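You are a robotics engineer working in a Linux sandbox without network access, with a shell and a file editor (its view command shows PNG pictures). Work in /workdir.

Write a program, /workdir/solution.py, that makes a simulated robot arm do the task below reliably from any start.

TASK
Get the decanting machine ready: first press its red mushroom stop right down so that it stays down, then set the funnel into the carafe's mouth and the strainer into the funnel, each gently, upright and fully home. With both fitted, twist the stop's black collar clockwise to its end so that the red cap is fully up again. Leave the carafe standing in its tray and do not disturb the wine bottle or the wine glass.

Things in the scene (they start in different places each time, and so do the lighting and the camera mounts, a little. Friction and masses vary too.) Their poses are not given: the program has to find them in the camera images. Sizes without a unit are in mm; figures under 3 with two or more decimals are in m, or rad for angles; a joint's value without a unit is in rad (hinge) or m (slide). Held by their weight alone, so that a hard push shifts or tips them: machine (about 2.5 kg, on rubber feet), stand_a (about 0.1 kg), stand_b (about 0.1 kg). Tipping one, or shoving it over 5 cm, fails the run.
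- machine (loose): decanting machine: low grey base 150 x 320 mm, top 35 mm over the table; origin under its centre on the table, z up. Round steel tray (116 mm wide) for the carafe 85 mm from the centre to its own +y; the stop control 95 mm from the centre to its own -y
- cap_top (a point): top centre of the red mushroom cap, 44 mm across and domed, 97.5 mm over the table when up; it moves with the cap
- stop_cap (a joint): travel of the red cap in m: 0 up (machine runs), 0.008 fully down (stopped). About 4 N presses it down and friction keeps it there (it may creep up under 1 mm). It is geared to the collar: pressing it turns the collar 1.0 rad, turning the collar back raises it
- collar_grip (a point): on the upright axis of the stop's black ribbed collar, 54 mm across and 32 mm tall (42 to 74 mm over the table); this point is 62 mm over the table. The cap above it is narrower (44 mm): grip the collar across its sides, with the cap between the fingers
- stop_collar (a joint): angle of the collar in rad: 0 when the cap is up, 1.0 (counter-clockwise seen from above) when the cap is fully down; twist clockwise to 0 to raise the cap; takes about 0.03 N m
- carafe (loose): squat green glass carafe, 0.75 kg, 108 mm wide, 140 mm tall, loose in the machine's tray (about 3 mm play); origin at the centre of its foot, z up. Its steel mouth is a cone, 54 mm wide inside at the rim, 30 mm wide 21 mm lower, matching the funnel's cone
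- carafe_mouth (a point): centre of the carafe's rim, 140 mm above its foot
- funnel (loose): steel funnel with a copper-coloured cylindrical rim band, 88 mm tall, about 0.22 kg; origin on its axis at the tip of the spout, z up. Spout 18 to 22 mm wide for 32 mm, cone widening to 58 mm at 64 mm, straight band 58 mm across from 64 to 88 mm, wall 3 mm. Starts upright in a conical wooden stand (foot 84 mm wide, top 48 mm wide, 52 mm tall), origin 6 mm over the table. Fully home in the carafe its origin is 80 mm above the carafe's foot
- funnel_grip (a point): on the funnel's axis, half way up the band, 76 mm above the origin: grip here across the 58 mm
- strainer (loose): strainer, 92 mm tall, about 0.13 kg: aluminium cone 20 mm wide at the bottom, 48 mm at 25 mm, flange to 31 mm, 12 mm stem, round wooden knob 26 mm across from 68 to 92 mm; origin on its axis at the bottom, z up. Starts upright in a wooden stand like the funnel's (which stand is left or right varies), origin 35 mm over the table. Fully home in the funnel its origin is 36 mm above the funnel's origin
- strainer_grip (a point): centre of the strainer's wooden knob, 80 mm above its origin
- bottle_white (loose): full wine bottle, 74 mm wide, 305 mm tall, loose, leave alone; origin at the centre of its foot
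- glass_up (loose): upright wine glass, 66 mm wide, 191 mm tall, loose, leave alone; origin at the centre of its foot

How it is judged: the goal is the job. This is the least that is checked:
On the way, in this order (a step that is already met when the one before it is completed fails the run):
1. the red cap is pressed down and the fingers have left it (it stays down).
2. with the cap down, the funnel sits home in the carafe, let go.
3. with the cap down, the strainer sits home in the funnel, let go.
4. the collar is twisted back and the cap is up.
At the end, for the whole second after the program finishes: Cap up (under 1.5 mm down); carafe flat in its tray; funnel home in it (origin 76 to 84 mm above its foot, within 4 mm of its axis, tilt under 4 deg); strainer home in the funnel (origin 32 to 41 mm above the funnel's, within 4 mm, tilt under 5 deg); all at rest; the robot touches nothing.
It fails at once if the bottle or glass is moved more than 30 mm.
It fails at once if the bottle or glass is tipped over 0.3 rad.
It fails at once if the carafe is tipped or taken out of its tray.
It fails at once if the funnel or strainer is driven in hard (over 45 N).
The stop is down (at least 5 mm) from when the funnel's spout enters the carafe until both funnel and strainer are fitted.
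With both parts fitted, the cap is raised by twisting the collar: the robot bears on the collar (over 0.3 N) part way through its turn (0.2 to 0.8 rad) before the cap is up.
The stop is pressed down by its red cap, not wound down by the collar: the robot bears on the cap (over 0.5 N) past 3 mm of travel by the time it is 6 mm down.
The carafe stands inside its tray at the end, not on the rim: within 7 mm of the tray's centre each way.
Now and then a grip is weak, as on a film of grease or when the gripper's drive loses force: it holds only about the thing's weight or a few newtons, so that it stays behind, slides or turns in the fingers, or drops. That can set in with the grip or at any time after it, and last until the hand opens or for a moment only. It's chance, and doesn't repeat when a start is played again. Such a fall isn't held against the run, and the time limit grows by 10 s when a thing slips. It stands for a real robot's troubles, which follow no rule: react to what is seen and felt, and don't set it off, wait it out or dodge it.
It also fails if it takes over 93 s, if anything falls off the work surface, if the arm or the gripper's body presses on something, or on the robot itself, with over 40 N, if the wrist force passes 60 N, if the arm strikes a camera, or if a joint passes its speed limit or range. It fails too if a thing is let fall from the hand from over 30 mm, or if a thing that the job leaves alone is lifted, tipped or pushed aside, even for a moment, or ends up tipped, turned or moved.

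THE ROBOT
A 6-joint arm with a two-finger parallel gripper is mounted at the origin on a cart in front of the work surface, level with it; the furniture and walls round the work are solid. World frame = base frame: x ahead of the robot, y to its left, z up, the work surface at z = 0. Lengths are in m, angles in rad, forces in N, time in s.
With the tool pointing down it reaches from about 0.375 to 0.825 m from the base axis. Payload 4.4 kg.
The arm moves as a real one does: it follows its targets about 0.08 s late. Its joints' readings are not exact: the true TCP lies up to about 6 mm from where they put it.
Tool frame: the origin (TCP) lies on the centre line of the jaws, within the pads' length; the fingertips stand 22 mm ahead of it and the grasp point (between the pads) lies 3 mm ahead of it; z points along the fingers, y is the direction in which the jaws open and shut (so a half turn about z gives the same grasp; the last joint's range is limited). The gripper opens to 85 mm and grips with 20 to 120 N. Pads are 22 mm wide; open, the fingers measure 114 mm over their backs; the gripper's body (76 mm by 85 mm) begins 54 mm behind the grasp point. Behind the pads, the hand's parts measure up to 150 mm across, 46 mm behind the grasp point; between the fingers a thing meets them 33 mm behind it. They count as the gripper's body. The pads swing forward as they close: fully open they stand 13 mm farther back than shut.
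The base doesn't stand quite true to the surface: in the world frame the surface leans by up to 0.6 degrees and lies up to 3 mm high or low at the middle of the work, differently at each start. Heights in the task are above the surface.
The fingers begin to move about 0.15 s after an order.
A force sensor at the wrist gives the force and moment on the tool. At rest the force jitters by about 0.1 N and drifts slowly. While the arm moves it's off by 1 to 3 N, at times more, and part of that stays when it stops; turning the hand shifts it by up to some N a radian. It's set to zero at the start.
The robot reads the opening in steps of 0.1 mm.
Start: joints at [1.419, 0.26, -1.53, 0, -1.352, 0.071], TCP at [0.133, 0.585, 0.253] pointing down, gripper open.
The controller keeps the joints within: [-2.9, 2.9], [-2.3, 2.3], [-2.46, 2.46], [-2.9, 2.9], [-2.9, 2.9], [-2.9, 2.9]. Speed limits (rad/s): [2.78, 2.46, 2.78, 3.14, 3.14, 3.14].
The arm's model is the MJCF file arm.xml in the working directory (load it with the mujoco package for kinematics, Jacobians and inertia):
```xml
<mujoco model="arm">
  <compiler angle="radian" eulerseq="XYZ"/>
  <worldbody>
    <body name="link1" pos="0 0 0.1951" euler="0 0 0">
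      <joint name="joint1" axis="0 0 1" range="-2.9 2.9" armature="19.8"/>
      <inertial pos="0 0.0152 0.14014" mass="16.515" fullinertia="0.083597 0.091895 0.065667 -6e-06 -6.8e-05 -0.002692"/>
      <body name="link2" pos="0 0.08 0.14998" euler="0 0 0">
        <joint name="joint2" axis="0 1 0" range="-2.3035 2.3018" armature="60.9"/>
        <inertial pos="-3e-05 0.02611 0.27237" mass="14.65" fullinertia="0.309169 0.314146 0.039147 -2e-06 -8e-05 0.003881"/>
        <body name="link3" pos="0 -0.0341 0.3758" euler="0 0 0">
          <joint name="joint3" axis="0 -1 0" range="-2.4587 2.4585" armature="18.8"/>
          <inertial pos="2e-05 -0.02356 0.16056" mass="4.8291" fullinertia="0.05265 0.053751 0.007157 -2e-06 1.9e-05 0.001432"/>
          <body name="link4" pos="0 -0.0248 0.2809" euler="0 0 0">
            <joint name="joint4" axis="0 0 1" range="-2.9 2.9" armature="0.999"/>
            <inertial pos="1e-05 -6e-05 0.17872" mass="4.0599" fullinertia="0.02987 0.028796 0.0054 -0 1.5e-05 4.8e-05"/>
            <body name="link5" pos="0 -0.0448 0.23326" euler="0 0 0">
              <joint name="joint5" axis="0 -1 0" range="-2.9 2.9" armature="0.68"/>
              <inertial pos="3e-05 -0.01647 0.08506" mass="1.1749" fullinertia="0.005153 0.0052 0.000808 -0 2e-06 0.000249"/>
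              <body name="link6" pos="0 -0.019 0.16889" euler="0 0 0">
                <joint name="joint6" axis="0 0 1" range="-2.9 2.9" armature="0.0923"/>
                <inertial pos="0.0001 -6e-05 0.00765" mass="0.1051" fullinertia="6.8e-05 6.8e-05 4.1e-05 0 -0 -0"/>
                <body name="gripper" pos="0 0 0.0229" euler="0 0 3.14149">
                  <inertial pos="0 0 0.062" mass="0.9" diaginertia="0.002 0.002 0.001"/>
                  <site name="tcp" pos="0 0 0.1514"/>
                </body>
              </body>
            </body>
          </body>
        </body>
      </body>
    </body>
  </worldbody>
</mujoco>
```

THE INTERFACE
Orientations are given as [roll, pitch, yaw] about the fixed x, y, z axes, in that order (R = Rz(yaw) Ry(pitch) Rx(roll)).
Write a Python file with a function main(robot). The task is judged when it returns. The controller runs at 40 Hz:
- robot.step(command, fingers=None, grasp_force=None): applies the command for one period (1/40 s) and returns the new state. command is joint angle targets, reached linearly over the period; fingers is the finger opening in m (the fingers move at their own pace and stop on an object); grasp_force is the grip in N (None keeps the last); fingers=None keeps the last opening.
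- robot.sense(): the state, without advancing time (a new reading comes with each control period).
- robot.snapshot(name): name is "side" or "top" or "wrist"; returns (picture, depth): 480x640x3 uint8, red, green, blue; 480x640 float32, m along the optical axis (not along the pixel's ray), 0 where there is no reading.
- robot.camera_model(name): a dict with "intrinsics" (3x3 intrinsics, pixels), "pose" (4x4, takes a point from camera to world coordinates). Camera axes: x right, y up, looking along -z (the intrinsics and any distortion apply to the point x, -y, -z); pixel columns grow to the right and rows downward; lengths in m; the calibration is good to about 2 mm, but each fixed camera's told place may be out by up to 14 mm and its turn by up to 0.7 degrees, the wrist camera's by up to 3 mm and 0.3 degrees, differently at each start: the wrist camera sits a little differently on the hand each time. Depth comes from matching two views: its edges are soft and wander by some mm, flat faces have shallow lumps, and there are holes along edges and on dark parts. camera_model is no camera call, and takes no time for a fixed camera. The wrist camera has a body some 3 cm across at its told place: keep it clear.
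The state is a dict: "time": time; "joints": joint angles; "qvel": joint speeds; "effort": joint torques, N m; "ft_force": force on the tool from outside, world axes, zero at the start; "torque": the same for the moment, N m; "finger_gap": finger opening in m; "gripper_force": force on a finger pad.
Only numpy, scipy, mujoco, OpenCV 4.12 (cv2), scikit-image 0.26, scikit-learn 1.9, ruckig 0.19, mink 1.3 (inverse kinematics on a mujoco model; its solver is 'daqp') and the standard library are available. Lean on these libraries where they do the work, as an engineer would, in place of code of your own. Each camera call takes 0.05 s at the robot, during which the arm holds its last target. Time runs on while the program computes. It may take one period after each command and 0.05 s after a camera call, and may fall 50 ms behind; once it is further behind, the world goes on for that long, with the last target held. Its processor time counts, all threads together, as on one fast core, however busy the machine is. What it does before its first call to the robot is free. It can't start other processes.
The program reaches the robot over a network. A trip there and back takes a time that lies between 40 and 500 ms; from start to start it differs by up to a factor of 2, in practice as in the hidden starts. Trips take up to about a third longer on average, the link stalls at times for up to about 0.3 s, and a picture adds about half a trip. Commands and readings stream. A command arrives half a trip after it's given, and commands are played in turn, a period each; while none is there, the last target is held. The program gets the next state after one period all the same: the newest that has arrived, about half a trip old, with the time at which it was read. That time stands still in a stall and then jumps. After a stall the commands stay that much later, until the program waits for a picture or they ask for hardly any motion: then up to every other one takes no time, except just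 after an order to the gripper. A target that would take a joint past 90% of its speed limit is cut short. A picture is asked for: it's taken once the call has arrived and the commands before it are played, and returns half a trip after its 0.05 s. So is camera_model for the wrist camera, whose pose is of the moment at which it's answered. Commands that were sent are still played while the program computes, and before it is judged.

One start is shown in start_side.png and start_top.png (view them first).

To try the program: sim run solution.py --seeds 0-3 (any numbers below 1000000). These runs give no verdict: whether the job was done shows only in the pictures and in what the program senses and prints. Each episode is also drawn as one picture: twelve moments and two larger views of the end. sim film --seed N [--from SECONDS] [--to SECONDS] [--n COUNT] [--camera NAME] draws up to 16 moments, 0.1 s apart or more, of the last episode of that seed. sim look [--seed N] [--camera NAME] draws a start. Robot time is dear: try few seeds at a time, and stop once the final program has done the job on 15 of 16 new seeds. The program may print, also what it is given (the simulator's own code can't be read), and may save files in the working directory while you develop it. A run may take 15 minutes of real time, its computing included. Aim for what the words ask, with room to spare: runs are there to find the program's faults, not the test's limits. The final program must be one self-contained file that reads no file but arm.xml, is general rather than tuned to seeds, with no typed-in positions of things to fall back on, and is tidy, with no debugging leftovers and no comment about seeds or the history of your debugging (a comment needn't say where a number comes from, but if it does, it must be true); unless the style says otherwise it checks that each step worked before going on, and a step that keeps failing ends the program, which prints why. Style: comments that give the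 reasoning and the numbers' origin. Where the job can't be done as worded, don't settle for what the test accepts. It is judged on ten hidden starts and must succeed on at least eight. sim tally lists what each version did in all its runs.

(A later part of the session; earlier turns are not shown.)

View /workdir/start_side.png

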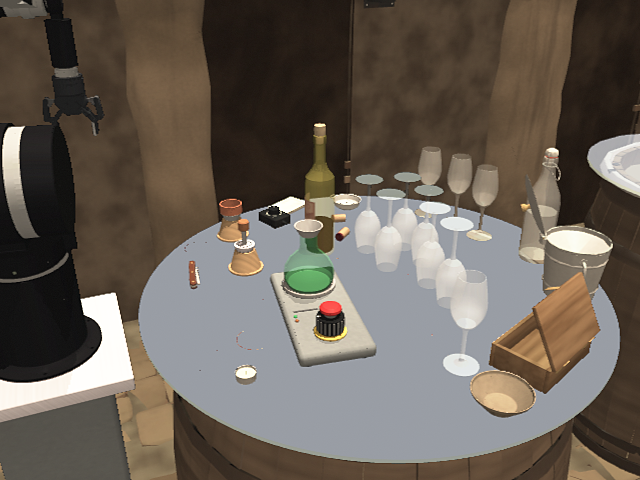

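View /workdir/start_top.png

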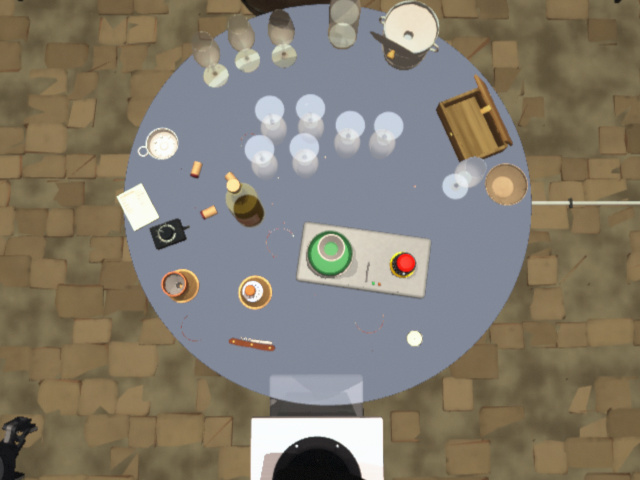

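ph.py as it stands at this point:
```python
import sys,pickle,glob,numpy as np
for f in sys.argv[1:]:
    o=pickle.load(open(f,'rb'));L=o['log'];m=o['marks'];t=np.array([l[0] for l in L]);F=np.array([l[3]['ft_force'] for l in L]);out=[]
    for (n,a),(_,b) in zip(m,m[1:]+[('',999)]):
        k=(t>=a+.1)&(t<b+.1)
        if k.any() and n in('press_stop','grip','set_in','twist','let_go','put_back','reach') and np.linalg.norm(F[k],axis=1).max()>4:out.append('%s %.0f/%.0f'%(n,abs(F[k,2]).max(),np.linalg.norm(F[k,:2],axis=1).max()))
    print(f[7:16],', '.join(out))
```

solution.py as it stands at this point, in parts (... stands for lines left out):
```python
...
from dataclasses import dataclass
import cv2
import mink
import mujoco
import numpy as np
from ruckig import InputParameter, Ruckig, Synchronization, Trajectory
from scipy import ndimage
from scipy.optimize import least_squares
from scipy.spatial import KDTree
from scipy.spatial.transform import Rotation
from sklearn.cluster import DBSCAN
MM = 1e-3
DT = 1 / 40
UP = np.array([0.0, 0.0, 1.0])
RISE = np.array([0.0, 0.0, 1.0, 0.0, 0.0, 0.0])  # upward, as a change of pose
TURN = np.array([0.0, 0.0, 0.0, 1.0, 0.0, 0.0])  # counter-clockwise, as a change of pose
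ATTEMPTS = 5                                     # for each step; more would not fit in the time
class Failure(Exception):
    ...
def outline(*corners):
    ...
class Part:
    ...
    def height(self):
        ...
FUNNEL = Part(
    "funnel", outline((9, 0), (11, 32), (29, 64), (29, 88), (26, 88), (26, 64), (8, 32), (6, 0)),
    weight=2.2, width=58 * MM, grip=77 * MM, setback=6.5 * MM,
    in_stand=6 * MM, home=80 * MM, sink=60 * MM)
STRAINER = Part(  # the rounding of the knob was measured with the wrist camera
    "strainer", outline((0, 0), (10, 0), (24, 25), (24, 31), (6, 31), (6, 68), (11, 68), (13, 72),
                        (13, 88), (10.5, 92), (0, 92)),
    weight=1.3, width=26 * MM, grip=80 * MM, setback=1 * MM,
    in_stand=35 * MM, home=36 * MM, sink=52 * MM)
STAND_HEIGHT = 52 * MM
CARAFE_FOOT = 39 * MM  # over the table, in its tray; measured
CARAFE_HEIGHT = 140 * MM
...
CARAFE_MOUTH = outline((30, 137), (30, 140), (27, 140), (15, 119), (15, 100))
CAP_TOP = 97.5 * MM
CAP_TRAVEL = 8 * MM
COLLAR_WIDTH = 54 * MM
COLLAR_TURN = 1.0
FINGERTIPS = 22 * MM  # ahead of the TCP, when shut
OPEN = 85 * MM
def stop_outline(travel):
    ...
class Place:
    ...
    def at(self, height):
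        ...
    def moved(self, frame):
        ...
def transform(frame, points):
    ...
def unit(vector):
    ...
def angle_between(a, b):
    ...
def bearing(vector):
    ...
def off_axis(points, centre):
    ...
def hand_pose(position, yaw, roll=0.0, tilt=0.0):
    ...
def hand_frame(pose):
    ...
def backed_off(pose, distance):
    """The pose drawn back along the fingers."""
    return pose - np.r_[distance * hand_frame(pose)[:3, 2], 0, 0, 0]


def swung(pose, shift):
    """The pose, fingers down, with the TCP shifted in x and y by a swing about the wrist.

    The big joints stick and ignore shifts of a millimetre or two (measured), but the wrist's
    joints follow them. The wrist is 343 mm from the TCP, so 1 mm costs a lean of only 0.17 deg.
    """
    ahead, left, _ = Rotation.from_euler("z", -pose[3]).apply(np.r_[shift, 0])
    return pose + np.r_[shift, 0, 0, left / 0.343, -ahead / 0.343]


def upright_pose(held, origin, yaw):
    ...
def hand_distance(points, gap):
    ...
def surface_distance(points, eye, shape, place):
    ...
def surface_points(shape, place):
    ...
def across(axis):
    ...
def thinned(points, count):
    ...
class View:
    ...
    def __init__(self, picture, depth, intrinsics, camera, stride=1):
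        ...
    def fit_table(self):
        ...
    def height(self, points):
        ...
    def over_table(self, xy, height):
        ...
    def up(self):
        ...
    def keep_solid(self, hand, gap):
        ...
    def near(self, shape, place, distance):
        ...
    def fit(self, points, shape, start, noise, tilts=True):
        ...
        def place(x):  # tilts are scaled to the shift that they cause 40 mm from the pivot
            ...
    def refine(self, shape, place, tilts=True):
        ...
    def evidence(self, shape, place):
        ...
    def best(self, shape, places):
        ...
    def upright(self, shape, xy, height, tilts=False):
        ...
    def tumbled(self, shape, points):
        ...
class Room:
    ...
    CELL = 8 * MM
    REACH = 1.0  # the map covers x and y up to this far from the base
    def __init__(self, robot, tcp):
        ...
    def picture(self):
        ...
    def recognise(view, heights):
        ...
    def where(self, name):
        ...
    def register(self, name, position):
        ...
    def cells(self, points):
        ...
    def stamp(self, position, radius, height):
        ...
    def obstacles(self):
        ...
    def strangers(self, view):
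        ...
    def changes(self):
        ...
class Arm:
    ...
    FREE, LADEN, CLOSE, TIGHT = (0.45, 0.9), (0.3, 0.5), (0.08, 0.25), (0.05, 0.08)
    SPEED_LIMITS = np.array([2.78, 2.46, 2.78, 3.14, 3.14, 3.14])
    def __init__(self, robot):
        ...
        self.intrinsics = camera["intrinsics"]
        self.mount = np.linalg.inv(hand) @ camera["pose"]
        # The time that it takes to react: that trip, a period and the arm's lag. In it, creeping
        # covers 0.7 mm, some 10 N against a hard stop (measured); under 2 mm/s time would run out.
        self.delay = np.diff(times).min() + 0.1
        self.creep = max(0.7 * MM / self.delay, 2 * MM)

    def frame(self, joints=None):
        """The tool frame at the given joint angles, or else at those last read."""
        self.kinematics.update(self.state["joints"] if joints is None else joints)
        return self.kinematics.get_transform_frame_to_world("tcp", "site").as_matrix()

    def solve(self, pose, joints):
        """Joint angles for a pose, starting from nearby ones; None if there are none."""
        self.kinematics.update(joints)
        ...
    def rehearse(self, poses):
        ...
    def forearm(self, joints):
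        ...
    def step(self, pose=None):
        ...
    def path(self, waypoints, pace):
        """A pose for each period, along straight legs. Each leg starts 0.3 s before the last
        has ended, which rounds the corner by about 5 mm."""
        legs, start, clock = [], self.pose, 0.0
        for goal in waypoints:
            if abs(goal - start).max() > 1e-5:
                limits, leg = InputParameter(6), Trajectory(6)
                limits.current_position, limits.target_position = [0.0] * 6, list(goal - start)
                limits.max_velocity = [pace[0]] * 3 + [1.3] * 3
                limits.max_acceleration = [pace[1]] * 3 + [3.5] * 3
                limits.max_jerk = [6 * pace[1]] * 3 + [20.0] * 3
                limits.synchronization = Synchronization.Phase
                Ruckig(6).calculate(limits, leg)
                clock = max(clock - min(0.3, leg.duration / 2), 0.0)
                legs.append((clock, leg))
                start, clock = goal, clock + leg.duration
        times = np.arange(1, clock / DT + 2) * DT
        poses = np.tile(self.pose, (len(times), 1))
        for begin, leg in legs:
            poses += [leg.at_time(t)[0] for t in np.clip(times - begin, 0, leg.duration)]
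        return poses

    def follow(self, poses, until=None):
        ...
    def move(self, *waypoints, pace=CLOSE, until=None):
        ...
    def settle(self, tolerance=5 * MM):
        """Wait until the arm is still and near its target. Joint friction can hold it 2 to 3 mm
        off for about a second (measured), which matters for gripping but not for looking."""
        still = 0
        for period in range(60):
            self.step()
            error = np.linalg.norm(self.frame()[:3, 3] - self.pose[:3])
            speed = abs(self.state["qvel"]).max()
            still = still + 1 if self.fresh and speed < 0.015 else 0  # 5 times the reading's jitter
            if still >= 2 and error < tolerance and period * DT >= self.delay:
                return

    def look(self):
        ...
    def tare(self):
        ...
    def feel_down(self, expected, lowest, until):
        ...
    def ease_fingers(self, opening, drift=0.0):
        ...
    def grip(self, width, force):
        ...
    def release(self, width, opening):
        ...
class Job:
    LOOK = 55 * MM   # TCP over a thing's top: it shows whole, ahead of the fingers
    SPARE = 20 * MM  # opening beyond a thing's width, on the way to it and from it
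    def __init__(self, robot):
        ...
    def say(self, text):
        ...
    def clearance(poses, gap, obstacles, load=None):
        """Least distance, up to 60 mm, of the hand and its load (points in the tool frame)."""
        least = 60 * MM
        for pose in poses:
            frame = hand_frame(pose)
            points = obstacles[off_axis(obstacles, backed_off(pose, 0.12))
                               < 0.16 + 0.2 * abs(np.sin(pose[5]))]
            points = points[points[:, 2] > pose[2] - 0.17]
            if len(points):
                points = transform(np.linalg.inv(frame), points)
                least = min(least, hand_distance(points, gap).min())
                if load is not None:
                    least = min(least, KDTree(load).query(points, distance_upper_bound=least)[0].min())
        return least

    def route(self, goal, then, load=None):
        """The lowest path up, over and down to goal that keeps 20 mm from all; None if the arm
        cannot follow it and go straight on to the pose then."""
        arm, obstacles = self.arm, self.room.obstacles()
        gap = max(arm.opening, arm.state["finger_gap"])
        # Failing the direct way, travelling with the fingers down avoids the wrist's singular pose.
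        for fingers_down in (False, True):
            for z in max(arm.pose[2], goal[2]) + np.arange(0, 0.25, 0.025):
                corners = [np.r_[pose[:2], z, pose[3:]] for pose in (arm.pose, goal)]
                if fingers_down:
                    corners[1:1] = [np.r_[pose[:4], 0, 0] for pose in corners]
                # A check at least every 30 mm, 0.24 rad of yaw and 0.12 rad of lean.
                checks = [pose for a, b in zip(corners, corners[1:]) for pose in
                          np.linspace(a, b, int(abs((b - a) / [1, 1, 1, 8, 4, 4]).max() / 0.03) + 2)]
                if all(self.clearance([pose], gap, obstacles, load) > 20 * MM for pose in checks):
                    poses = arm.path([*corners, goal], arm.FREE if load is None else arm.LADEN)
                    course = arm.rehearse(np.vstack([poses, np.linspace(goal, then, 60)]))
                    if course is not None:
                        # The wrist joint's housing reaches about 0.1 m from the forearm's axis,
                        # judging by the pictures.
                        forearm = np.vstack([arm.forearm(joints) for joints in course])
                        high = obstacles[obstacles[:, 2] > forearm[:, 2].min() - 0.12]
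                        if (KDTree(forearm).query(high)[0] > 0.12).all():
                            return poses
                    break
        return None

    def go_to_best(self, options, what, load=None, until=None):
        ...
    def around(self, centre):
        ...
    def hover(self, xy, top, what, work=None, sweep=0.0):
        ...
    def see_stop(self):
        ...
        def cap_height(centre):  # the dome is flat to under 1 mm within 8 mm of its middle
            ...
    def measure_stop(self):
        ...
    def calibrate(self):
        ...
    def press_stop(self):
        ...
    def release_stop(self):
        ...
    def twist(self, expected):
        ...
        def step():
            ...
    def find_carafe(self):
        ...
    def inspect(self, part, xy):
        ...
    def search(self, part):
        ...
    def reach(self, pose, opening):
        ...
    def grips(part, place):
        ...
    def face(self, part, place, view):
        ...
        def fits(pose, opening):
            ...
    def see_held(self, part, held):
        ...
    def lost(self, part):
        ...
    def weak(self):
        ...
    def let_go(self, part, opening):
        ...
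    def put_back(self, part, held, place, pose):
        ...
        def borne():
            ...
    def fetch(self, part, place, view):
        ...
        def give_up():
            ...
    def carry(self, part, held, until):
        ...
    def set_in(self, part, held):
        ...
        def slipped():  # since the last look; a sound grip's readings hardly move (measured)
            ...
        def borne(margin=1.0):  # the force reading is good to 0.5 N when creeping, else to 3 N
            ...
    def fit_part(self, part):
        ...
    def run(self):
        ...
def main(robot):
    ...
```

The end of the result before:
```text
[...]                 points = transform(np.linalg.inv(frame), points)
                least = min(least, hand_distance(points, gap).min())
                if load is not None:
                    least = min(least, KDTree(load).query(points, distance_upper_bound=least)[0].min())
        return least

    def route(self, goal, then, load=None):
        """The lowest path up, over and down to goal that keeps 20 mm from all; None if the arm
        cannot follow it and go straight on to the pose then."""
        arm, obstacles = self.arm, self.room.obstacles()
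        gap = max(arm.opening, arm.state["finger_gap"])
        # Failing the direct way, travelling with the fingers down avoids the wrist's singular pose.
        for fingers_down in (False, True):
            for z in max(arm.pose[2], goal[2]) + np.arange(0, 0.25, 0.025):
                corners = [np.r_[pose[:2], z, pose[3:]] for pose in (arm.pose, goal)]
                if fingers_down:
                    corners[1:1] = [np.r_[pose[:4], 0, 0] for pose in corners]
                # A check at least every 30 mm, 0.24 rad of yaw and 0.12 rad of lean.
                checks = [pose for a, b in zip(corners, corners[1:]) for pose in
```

```bash
cd /workdir; python - <<'E'
s=open('solution.py').read()
def rep(a,b):
    global s
    assert s.count(a)==1,(s.count(a),a)
    s=s.replace(a,b)
rep('''    The big joints stick and ignore shifts of a millimetre or two (measured), but the wrist's
    joints follow them. The wrist is 343 mm from the TCP, so 1 mm costs a lean of only 0.17 deg.
''','''    Friction can hold the first joint against a shift of 3 mm (measured); the wrist's joints give
    way sooner. The wrist is 343 mm from the TCP, so 1 mm costs a lean of only 0.17 degrees.
''')
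rep('''    def frame(self, joints=None):
        """The tool frame at the given joint angles, or else at those last read."""
        self.kinematics.update(self.state["joints"] if joints is None else joints)''','''    def frame(self):
        """The tool frame at the joint angles last read."""
        self.kinematics.update(self.state["joints"])''')
rep("# 5 times the reading's jitter","# well over the reading's jitter")
rep("[pace[0]] * 3 + [1.3] * 3\n","[pace[0]] * 3 + [1.3] * 3  # turning: 40% of the wrist's limit\n")
rep('''            points = obstacles[off_axis(obstacles, backed_off(pose, 0.12))
                               < 0.16 + 0.2 * abs(np.sin(pose[5]))]
''','''            # To save time, keep to the points that could be within that distance.
            spread = 0.16 + 0.2 * np.linalg.norm(frame[:2, 2])
            points = obstacles[off_axis(obstacles, backed_off(pose, 0.12)) < spread]
''')
rep('''        cannot follow it and go straight on to the pose then."""''','''        cannot follow it and go straight on to the pose then. The 20 mm cover the map's error,
        the rounded corners and the arm's straying from its path."""''')
open('solution.py','w').write(s)
E
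cat > t11.py <<'E'
import pickle,glob,numpy as np
for f in sorted(glob.glob('data/r_*'))[-26:]:
    o=pickle.load(open(f,'rb'));tw=[t for n,t in o['marks'] if n=='twist']
    if not tw:continue
    L=[l for l in o['log'] if l[0]>tw[0]];M=np.array([l[3]['torque'][2] for l in L]);M-=M[0];q=np.array([l[3]['joints'][5] for l in L]);c=np.array([l[1][5] for l in L]);k=np.argmax(abs(M)>.2)
    print(f[7:16],'Mmax %.2f min %.2f  turn at end-felt %.3f  cmd total %.3f'%(M.max(),M.min(),q[k]-q[0],c.max()-c[0]))
E
python t11.py
(cat solution.py; cat <<'F'

_D=dict(tw=0)
def HOOK(rec,f,g):
    if getattr(rec,'phase','')=='twist':
        _D['tw']+=1
        if 85<_D['tw']<190:return max(f,.058),g
    return f,g
_insp=Job.inspect
def _inspect(self,part,xy):
    p,v=_insp(self,part,xy)
    if off_axis(xy,self.seat)<.01 and part.name not in _D:
        _D[part.name]=1;p=Place(p.origin,unit(p.axis+[.06,0,0]));p.origin=p.origin-np.array([.06*part.grip,0,0])
    return p,v
Job.inspect=_inspect
F
cat wrap.py) > d.py; sim run d.py --seeds 54 | grep -v drawn;  python ph.py $(ls data/r_* | tail -1)
```

```text
221780075 Mmax 0.84 min -0.01  turn at end-felt 0.985  cmd total 1.009
221787470 Mmax 0.74 min -0.01  turn at end-felt 1.005  cmd total 1.031
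221790105 Mmax 0.78 min -0.01  turn at end-felt 1.006  cmd total 1.037
221800309 Mmax 0.77 min -0.01  turn at end-felt 1.001  cmd total 1.023
221970869 Mmax 0.84 min -0.00  turn at end-felt 1.008  cmd total 1.029
221975821 Mmax 0.63 min -0.03  turn at end-felt 1.008  cmd total 1.033
221976275 Mmax 0.73 min -0.00  turn at end-felt 0.991  cmd total 1.015
222022165 Mmax 0.68 min -0.01  turn at end-felt 1.008  cmd total 1.041
222294041 Mmax 0.79 min -0.00  turn at end-felt 1.006  cmd total 1.032
222298033 Mmax 0.72 min -0.02  turn at end-felt 1.004  cmd total 1.033
222822253 Mmax 0.64 min -0.04  turn at end-felt 1.006  cmd total 1.035
223079095 Mmax 0.72 min -0.02  turn at end-felt 1.007  cmd total 1.031
223255065 Mmax 0.68 min -0.01  turn at end-felt 1.008  cmd total 1.034
223457086 Mmax 0.62 min -0.01  turn at end-felt 1.009  cmd total 1.034
223817102 Mmax 0.71 min -0.01  turn at end-felt 1.006  cmd total 1.026
224197856 Mmax 0.72 min -0.02  turn at end-felt 1.006  cmd total 1.037
seed 54: ran (95.14 s, 1.36 s of it while the program computed)
  peaks (forces smoothed over 0.04 s; joint_speed as a share of its limit): {'wrist_N': 25.87, 'joint_speed': 0.52}
  printed:
     11.6 s  stop pressed: the cap is 8.2 mm down
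     29.7 s  the funnel is at [ 0.509 -0.062  0.122], leaning 4 deg
     42.6 s  funnel home: +0.1 mm, leaning 0.5 deg
     59.5 s  the strainer is at [ 0.508 -0.063  0.158], leaning 4 deg
     72.7 s  strainer home: +0.4 mm, leaning 0.3 deg
     84.6 s  the cap is still 4.3 mm down
     93.7 s  stop released: the cap is 0.0 mm down
    The decanting machine is ready.
    data/r_225040413.pkl
1 run
225040413 press_stop 19/5, grip 14/2, set_in 8/4, let_go 8/5, grip 13/6, set_in 6/4, let_go 6/4, set_in 3/4, let_go 5/4, set_in 7/5, let_go 7/5, twist 19/19, twist 15/11
```

```bash
cd /workdir; md5sum solution.py; sim run solution.py --seeds 700-707
```

```text
5e1cb8a7e8314c68a6ceddf440ed69c3  solution.py
seed 700: ran (57.87 s, 0.74 s of it while the program computed)
  peaks (forces smoothed over 0.04 s; joint_speed as a share of its limit): {'wrist_N': 21.54, 'joint_speed': 0.52}
  printed:
     11.8 s  stop pressed: the cap is 8.1 mm down
     30.4 s  funnel home: +0.5 mm, leaning 0.5 deg
     45.9 s  strainer home: +0.6 mm, leaning 0.9 deg
     56.5 s  stop released: the cap is 0.1 mm down
    The decanting machine is ready.
seed 701: ran (58.25 s, 0.83 s of it while the program computed)
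  peaks (forces smoothed over 0.04 s; joint_speed as a share of its limit): {'wrist_N': 27.11, 'joint_speed': 0.58}
  printed:
     11.9 s  stop pressed: the cap is 8.0 mm down
     29.7 s  funnel home: +0.4 mm, leaning 1.4 deg
     46.4 s  strainer home: +0.0 mm, leaning 1.4 deg
     56.9 s  stop released: the cap is 0.0 mm down
    The decanting machine is ready.
seed 702: ran (56.43 s, 0.77 s of it while the program computed)
  peaks (forces smoothed over 0.04 s; joint_speed as a share of its limit): {'wrist_N': 20.29, 'joint_speed': 0.56}
  printed:
     11.0 s  stop pressed: the cap is 8.0 mm down
     29.2 s  funnel home: +0.5 mm, leaning 0.8 deg
     44.8 s  strainer home: +0.5 mm, leaning 1.5 deg
     55.1 s  stop released: the cap is 0.0 mm down
    The decanting machine is ready.
seed 703: ran (56.53 s, 0.62 s of it while the program computed)
  peaks (forces smoothed over 0.04 s; joint_speed as a share of its limit): {'wrist_N': 22.23, 'joint_speed': 0.49}
  printed:
     11.7 s  stop pressed: the cap is 7.9 mm down
     28.8 s  funnel home: +0.8 mm, leaning 0.6 deg
     44.7 s  strainer home: +0.1 mm, leaning 0.8 deg
     55.2 s  stop released: the cap is 0.0 mm down
    The decanting machine is ready.
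seed 704: ran (57.39 s, 0.68 s of it while the program computed)
  peaks (forces smoothed over 0.04 s; joint_speed as a share of its limit): {'wrist_N': 17.75, 'joint_speed': 0.49}
  printed:
     11.5 s  stop pressed: the cap is 8.0 mm down
     29.8 s  funnel home: -0.2 mm, leaning 0.9 deg
     45.1 s  strainer home: +0.2 mm, leaning 1.4 deg
     56.1 s  stop released: the cap is 0.0 mm down
    The decanting machine is ready.
seed 705: ran (57.9 s, 0.82 s of it while the program computed)
  peaks (forces smoothed over 0.04 s; joint_speed as a share of its limit): {'wrist_N': 21.59, 'joint_speed': 0.5}
  printed:
     11.6 s  stop pressed: the cap is 8.0 mm down
     29.1 s  funnel home: +0.6 mm, leaning 0.4 deg
     46.0 s  strainer home: +0.3 mm, leaning 0.9 deg
     56.6 s  stop released: the cap is 0.0 mm down
    The decanting machine is ready.
seed 706: ran (57.9 s, 0.55 s of it while the program computed)
  peaks (forces smoothed over 0.04 s; joint_speed as a share of its limit): {'wrist_N': 23.37, 'joint_speed': 0.5}
  printed:
     12.1 s  stop pressed: the cap is 8.0 mm down
     29.5 s  funnel home: +0.3 mm, leaning 0.7 deg
     46.4 s  strainer home: +0.3 mm, leaning 0.5 deg
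     56.6 s  stop released: the cap is 0.0 mm down
    The decanting machine is ready.
seed 707: ran (58.57 s, 1.53 s of it while the program computed)
  peaks (forces smoothed over 0.04 s; joint_speed as a share of its limit): {'wrist_N': 24.09, 'joint_speed': 0.49}
  printed:
     11.9 s  stop pressed: the cap is 7.9 mm down
     29.1 s  funnel home: +0.2 mm, leaning 0.5 deg
     45.8 s  strainer home: +0.3 mm, leaning 0.4 deg
     57.2 s  stop released: the cap is 0.0 mm down
    The decanting machine is ready.
seed 700 drawn, picture: /workdir/pics/film_71_700.png
seed 701 drawn, picture: /workdir/pics/film_71_701.png
seed 702 drawn, picture: /workdir/pics/film_71_702.png
seed 703 drawn, picture: /workdir/pics/film_71_703.png
seed 704 drawn, picture: /workdir/pics/film_71_704.png
seed 705 drawn, picture: /workdir/pics/film_71_705.png
seed 706 drawn, picture: /workdir/pics/film_71_706.png
seed 707 drawn, picture: /workdir/pics/film_71_707.png
8 run
```

```bash
cd /workdir; sim run solution.py --seeds 708-715
```

```text
seed 708: ran (58.08 s, 0.68 s of it while the program computed)
  peaks (forces smoothed over 0.04 s; joint_speed as a share of its limit): {'wrist_N': 23.36, 'joint_speed': 0.52}
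  printed:
     12.1 s  stop pressed: the cap is 7.9 mm down
     30.1 s  funnel home: +0.5 mm, leaning 0.7 deg
     45.8 s  strainer home: +0.4 mm, leaning 0.2 deg
     56.8 s  stop released: the cap is 0.0 mm down
    The decanting machine is ready.
seed 709: ran (57.02 s, 0.87 s of it while the program computed)
  peaks (forces smoothed over 0.04 s; joint_speed as a share of its limit): {'wrist_N': 20.99, 'joint_speed': 0.49}
  printed:
     11.5 s  stop pressed: the cap is 8.0 mm down
     30.0 s  funnel home: +0.5 mm, leaning 0.6 deg
     45.4 s  strainer home: +0.2 mm, leaning 0.2 deg
     55.6 s  stop released: the cap is 0.0 mm down
    The decanting machine is ready.
seed 710: ran (57.98 s, 1.22 s of it while the program computed)
  peaks (forces smoothed over 0.04 s; joint_speed as a share of its limit): {'wrist_N': 19.42, 'joint_speed': 0.5}
  printed:
     11.6 s  stop pressed: the cap is 7.9 mm down
     28.9 s  funnel home: +0.6 mm, leaning 0.3 deg
     46.5 s  strainer home: +0.2 mm, leaning 0.8 deg
     56.6 s  stop released: the cap is 0.0 mm down
    The decanting machine is ready.
seed 711: ran (56.59 s, 0.72 s of it while the program computed)
  peaks (forces smoothed over 0.04 s; joint_speed as a share of its limit): {'wrist_N': 19.7, 'joint_speed': 0.56}
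  printed:
     11.2 s  stop pressed: the cap is 7.9 mm down
     29.5 s  funnel home: +0.5 mm, leaning 1.0 deg
     45.0 s  strainer home: +0.6 mm, leaning 0.9 deg
     55.3 s  stop released: the cap is 0.1 mm down
    The decanting machine is ready.
seed 712: ran (58.21 s, 0.84 s of it while the program computed)
  peaks (forces smoothed over 0.04 s; joint_speed as a share of its limit): {'wrist_N': 23.13, 'joint_speed': 0.49}
  printed:
     11.2 s  stop pressed: the cap is 8.0 mm down
     29.3 s  funnel home: +0.3 mm, leaning 0.6 deg
     46.6 s  strainer home: +0.5 mm, leaning 0.7 deg
     56.9 s  stop released: the cap is 0.0 mm down
    The decanting machine is ready.
seed 713: ran (57.29 s, 0.88 s of it while the program computed)
  peaks (forces smoothed over 0.04 s; joint_speed as a share of its limit): {'wrist_N': 21.49, 'joint_speed': 0.5}
  printed:
     11.2 s  stop pressed: the cap is 8.0 mm down
     28.5 s  funnel home: +0.9 mm, leaning 0.4 deg
     45.4 s  strainer home: +0.3 mm, leaning 0.7 deg
     56.0 s  stop released: the cap is 0.0 mm down
    The decanting machine is ready.
seed 714: ran (58.47 s, 0.68 s of it while the program computed)
  peaks (forces smoothed over 0.04 s; joint_speed as a share of its limit): {'wrist_N': 18.33, 'joint_speed': 0.51}
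  printed:
     11.9 s  stop pressed: the cap is 7.9 mm down
     30.6 s  funnel home: +0.4 mm, leaning 0.2 deg
     46.8 s  strainer home: +0.4 mm, leaning 0.4 deg
     57.1 s  stop released: the cap is 0.0 mm down
    The decanting machine is ready.
seed 715: ran (57.69 s, 0.75 s of it while the program computed)
  peaks (forces smoothed over 0.04 s; joint_speed as a share of its limit): {'wrist_N': 18.5, 'joint_speed': 0.51}
  printed:
     11.1 s  stop pressed: the cap is 8.1 mm down
     30.3 s  funnel home: +0.4 mm, leaning 0.6 deg
     45.9 s  strainer home: +0.2 mm, leaning 0.3 deg
     56.4 s  stop released: the cap is 0.0 mm down
    The decanting machine is ready.
seed 708 drawn, picture: /workdir/pics/film_79_708.png
seed 709 drawn, picture: /workdir/pics/film_79_709.png
seed 710 drawn, picture: /workdir/pics/film_79_710.png
seed 711 drawn, picture: /workdir/pics/film_79_711.png
seed 712 drawn, picture: /workdir/pics/film_79_712.png
seed 713 drawn, picture: /workdir/pics/film_79_713.png
seed 714 drawn, picture: /workdir/pics/film_79_714.png
seed 715 drawn, picture: /workdir/pics/film_79_715.png
8 run
```

```bash
cd /workdir; python - <<'E'
import cv2,glob,numpy as np
fs=sorted(glob.glob('pics/film_71_7*.png'))+sorted(glob.glob('pics/film_79_7*.png'));T=[];S=[]
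for f in fs:
    im=cv2.imread(f);t=im[790:1030,700:1130].copy();cv2.putText(t,f[-7:-4],(5,20),0,.7,(0,255,255),2);T.append(t)
    a=im[0:225,0:300];b=im[450:675,900:1200];S.append(cv2.resize(np.hstack([a[35:190,85:250],b[35:190,85:250]]),None,fx=1.45,fy=1.45,interpolation=cv2.INTER_CUBIC))
g=lambda L:np.vstack([np.hstack(L[i:i+4]) for i in range(0,16,4)])
cv2.imwrite('v.png',g(T));cv2.imwrite('v2.png',g(S))
E
sim tally | tail -40; md5sum solution.py; wc -l solution.py; grep -n -i -E "seed|debug|pickle|open\(" solution.py
```

View /workdir/v.png

View /workdir/v2.png

```text
versions 1-11: 32 runs
version 12, dev.py: 8 runs, on seeds 30-37; peak wrist force 0 N, highest fall 0 mm, largest shift of a thing to be left alone 0 mm
version 13, dev.py: 8 runs, on seeds 30-37; peak wrist force 34 N, highest fall 0 mm, largest shift of a thing to be left alone 1 mm
version 14, drop.py: 3 runs, on seeds 40-42; peak wrist force 22 N, highest fall 177 mm, largest shift of a thing to be left alone 1 mm
version 15, drop.py: 3 runs, on seeds 43-45; peak wrist force 19 N, highest fall 167 mm, largest shift of a thing to be left alone 2 mm
version 16, drop.py: 3 runs, on seeds 44-46; peak wrist force 24 N, highest fall 194 mm, largest shift of a thing to be left alone 1 mm
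version 17, a.py: 1 runs, on seeds 50; peak wrist force 18 N, highest fall 1 mm, largest shift of a thing to be left alone 0 mm
version 18, b.py: 1 runs, on seeds 51; peak wrist force 20 N, highest fall 74 mm, largest shift of a thing to be left alone 0 mm
version 19, c.py: 1 runs, on seeds 52; peak wrist force 49 N, highest fall 20 mm, largest shift of a thing to be left alone 1 mm
version 20, c.py: 1 runs, on seeds 52; peak wrist force 18 N, highest fall 27 mm, largest shift of a thing to be left alone 1 mm
version 21, b.py: 1 runs, on seeds 53; peak wrist force 18 N, highest fall 1 mm, largest shift of a thing to be left alone 1 mm
version 22, d.py: 1 runs, on seeds 54; peak wrist force 26 N, highest fall 0 mm, largest shift of a thing to be left alone 1 mm
version 23, solution.py as it stands: 16 runs, on seeds 700-715; peak wrist force 27 N, highest fall 0 mm, largest shift of a thing to be left alone 1 mm
5e1cb8a7e8314c68a6ceddf440ed69c3  solution.py
1166 solution.py
```

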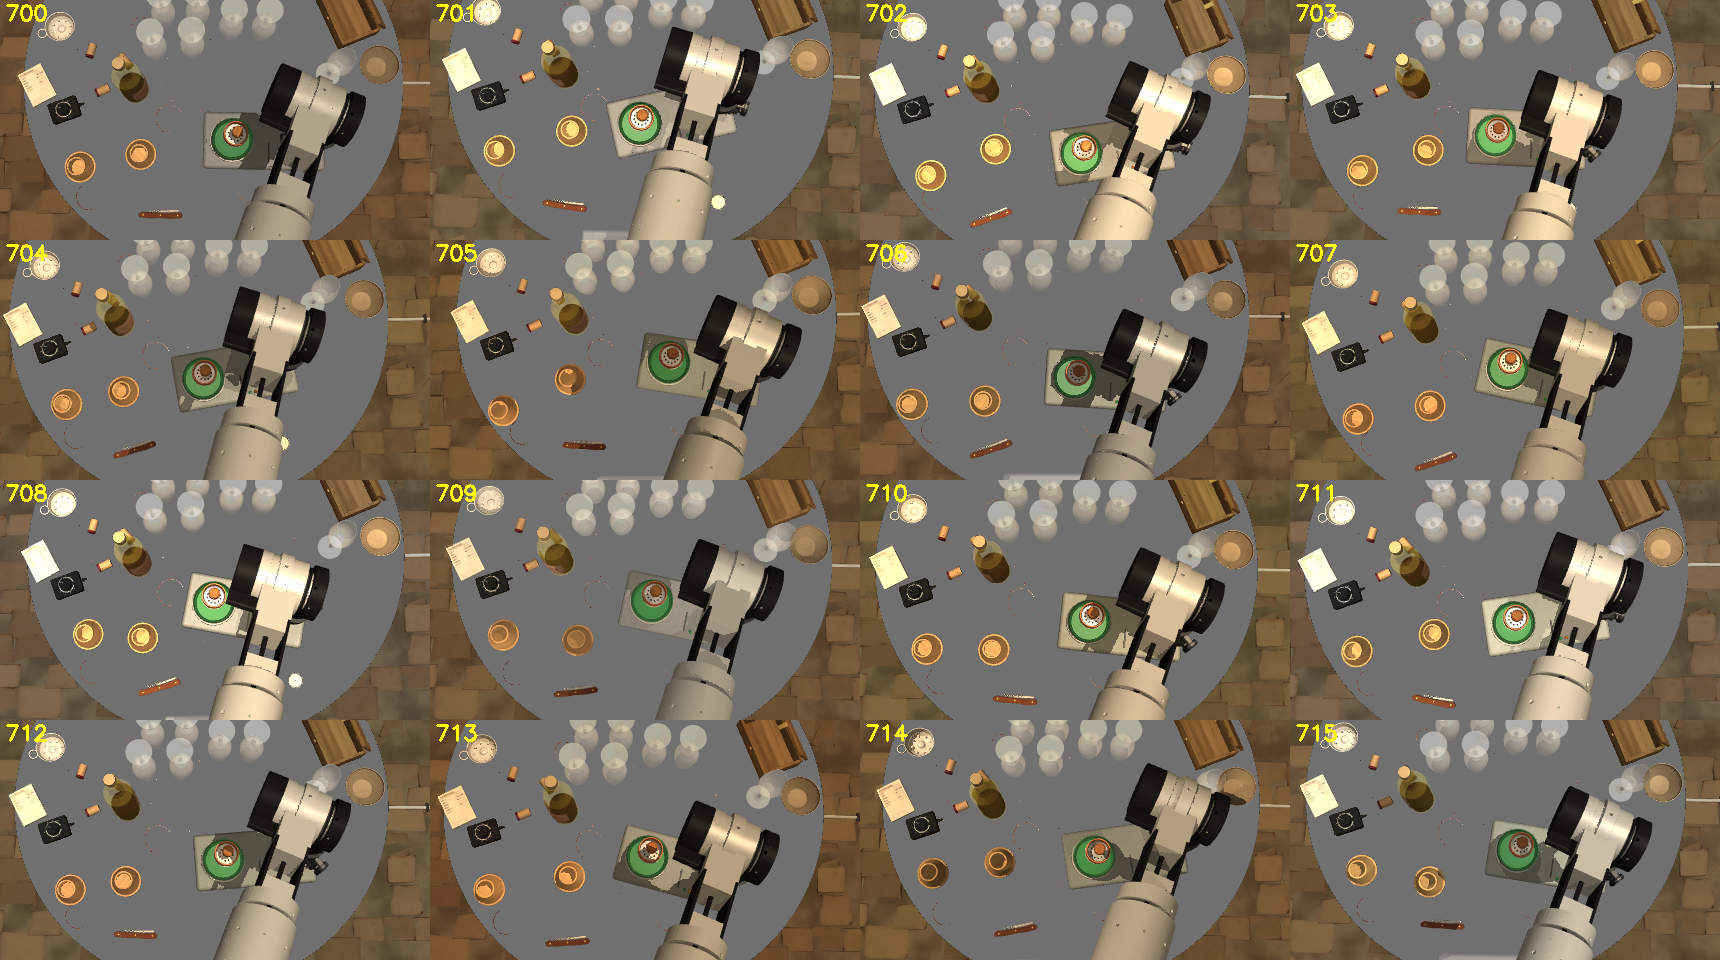

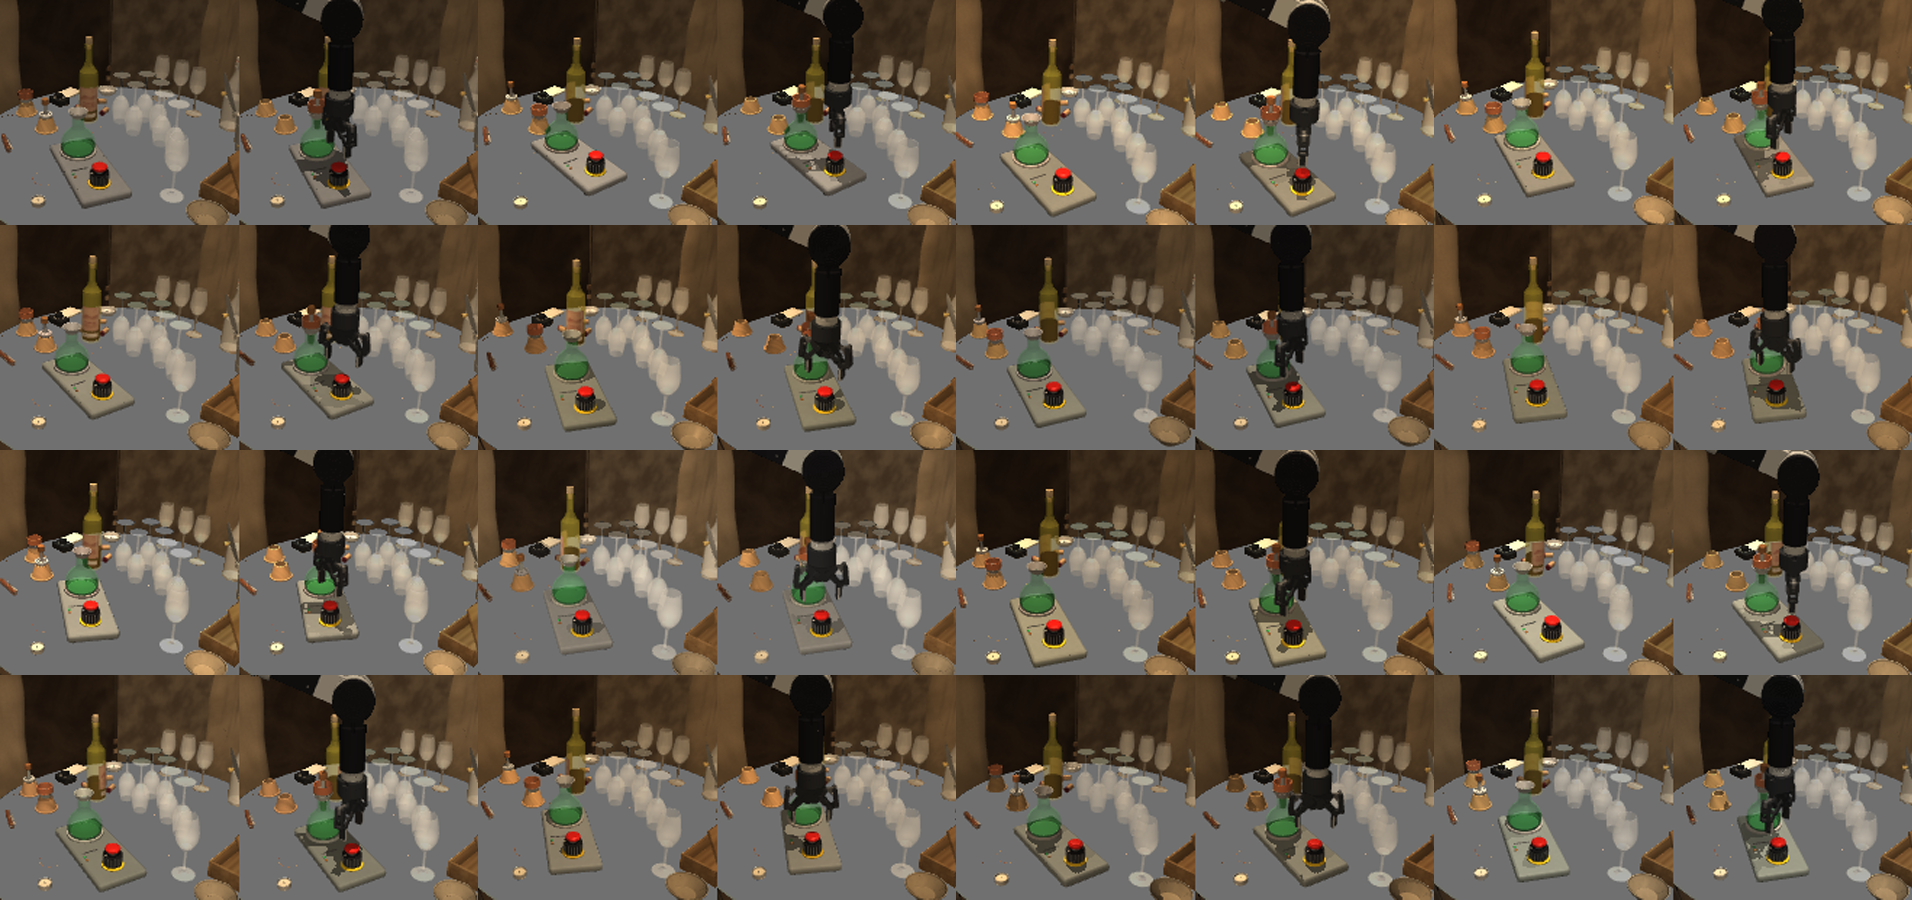

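```bash
cd /workdir; mkdir -p dev; for f in *.py *.sh v*.png m_*.png; do [ "$f" != solution.py ] && mv "$f" dev/; done; rm -rf data __pycache__; ls; md5sum solution.py
```

```text
arm.xml
dev
pics
solution.py
start_side.png
start_top.png
5e1cb8a7e8314c68a6ceddf440ed69c3  solution.py
```

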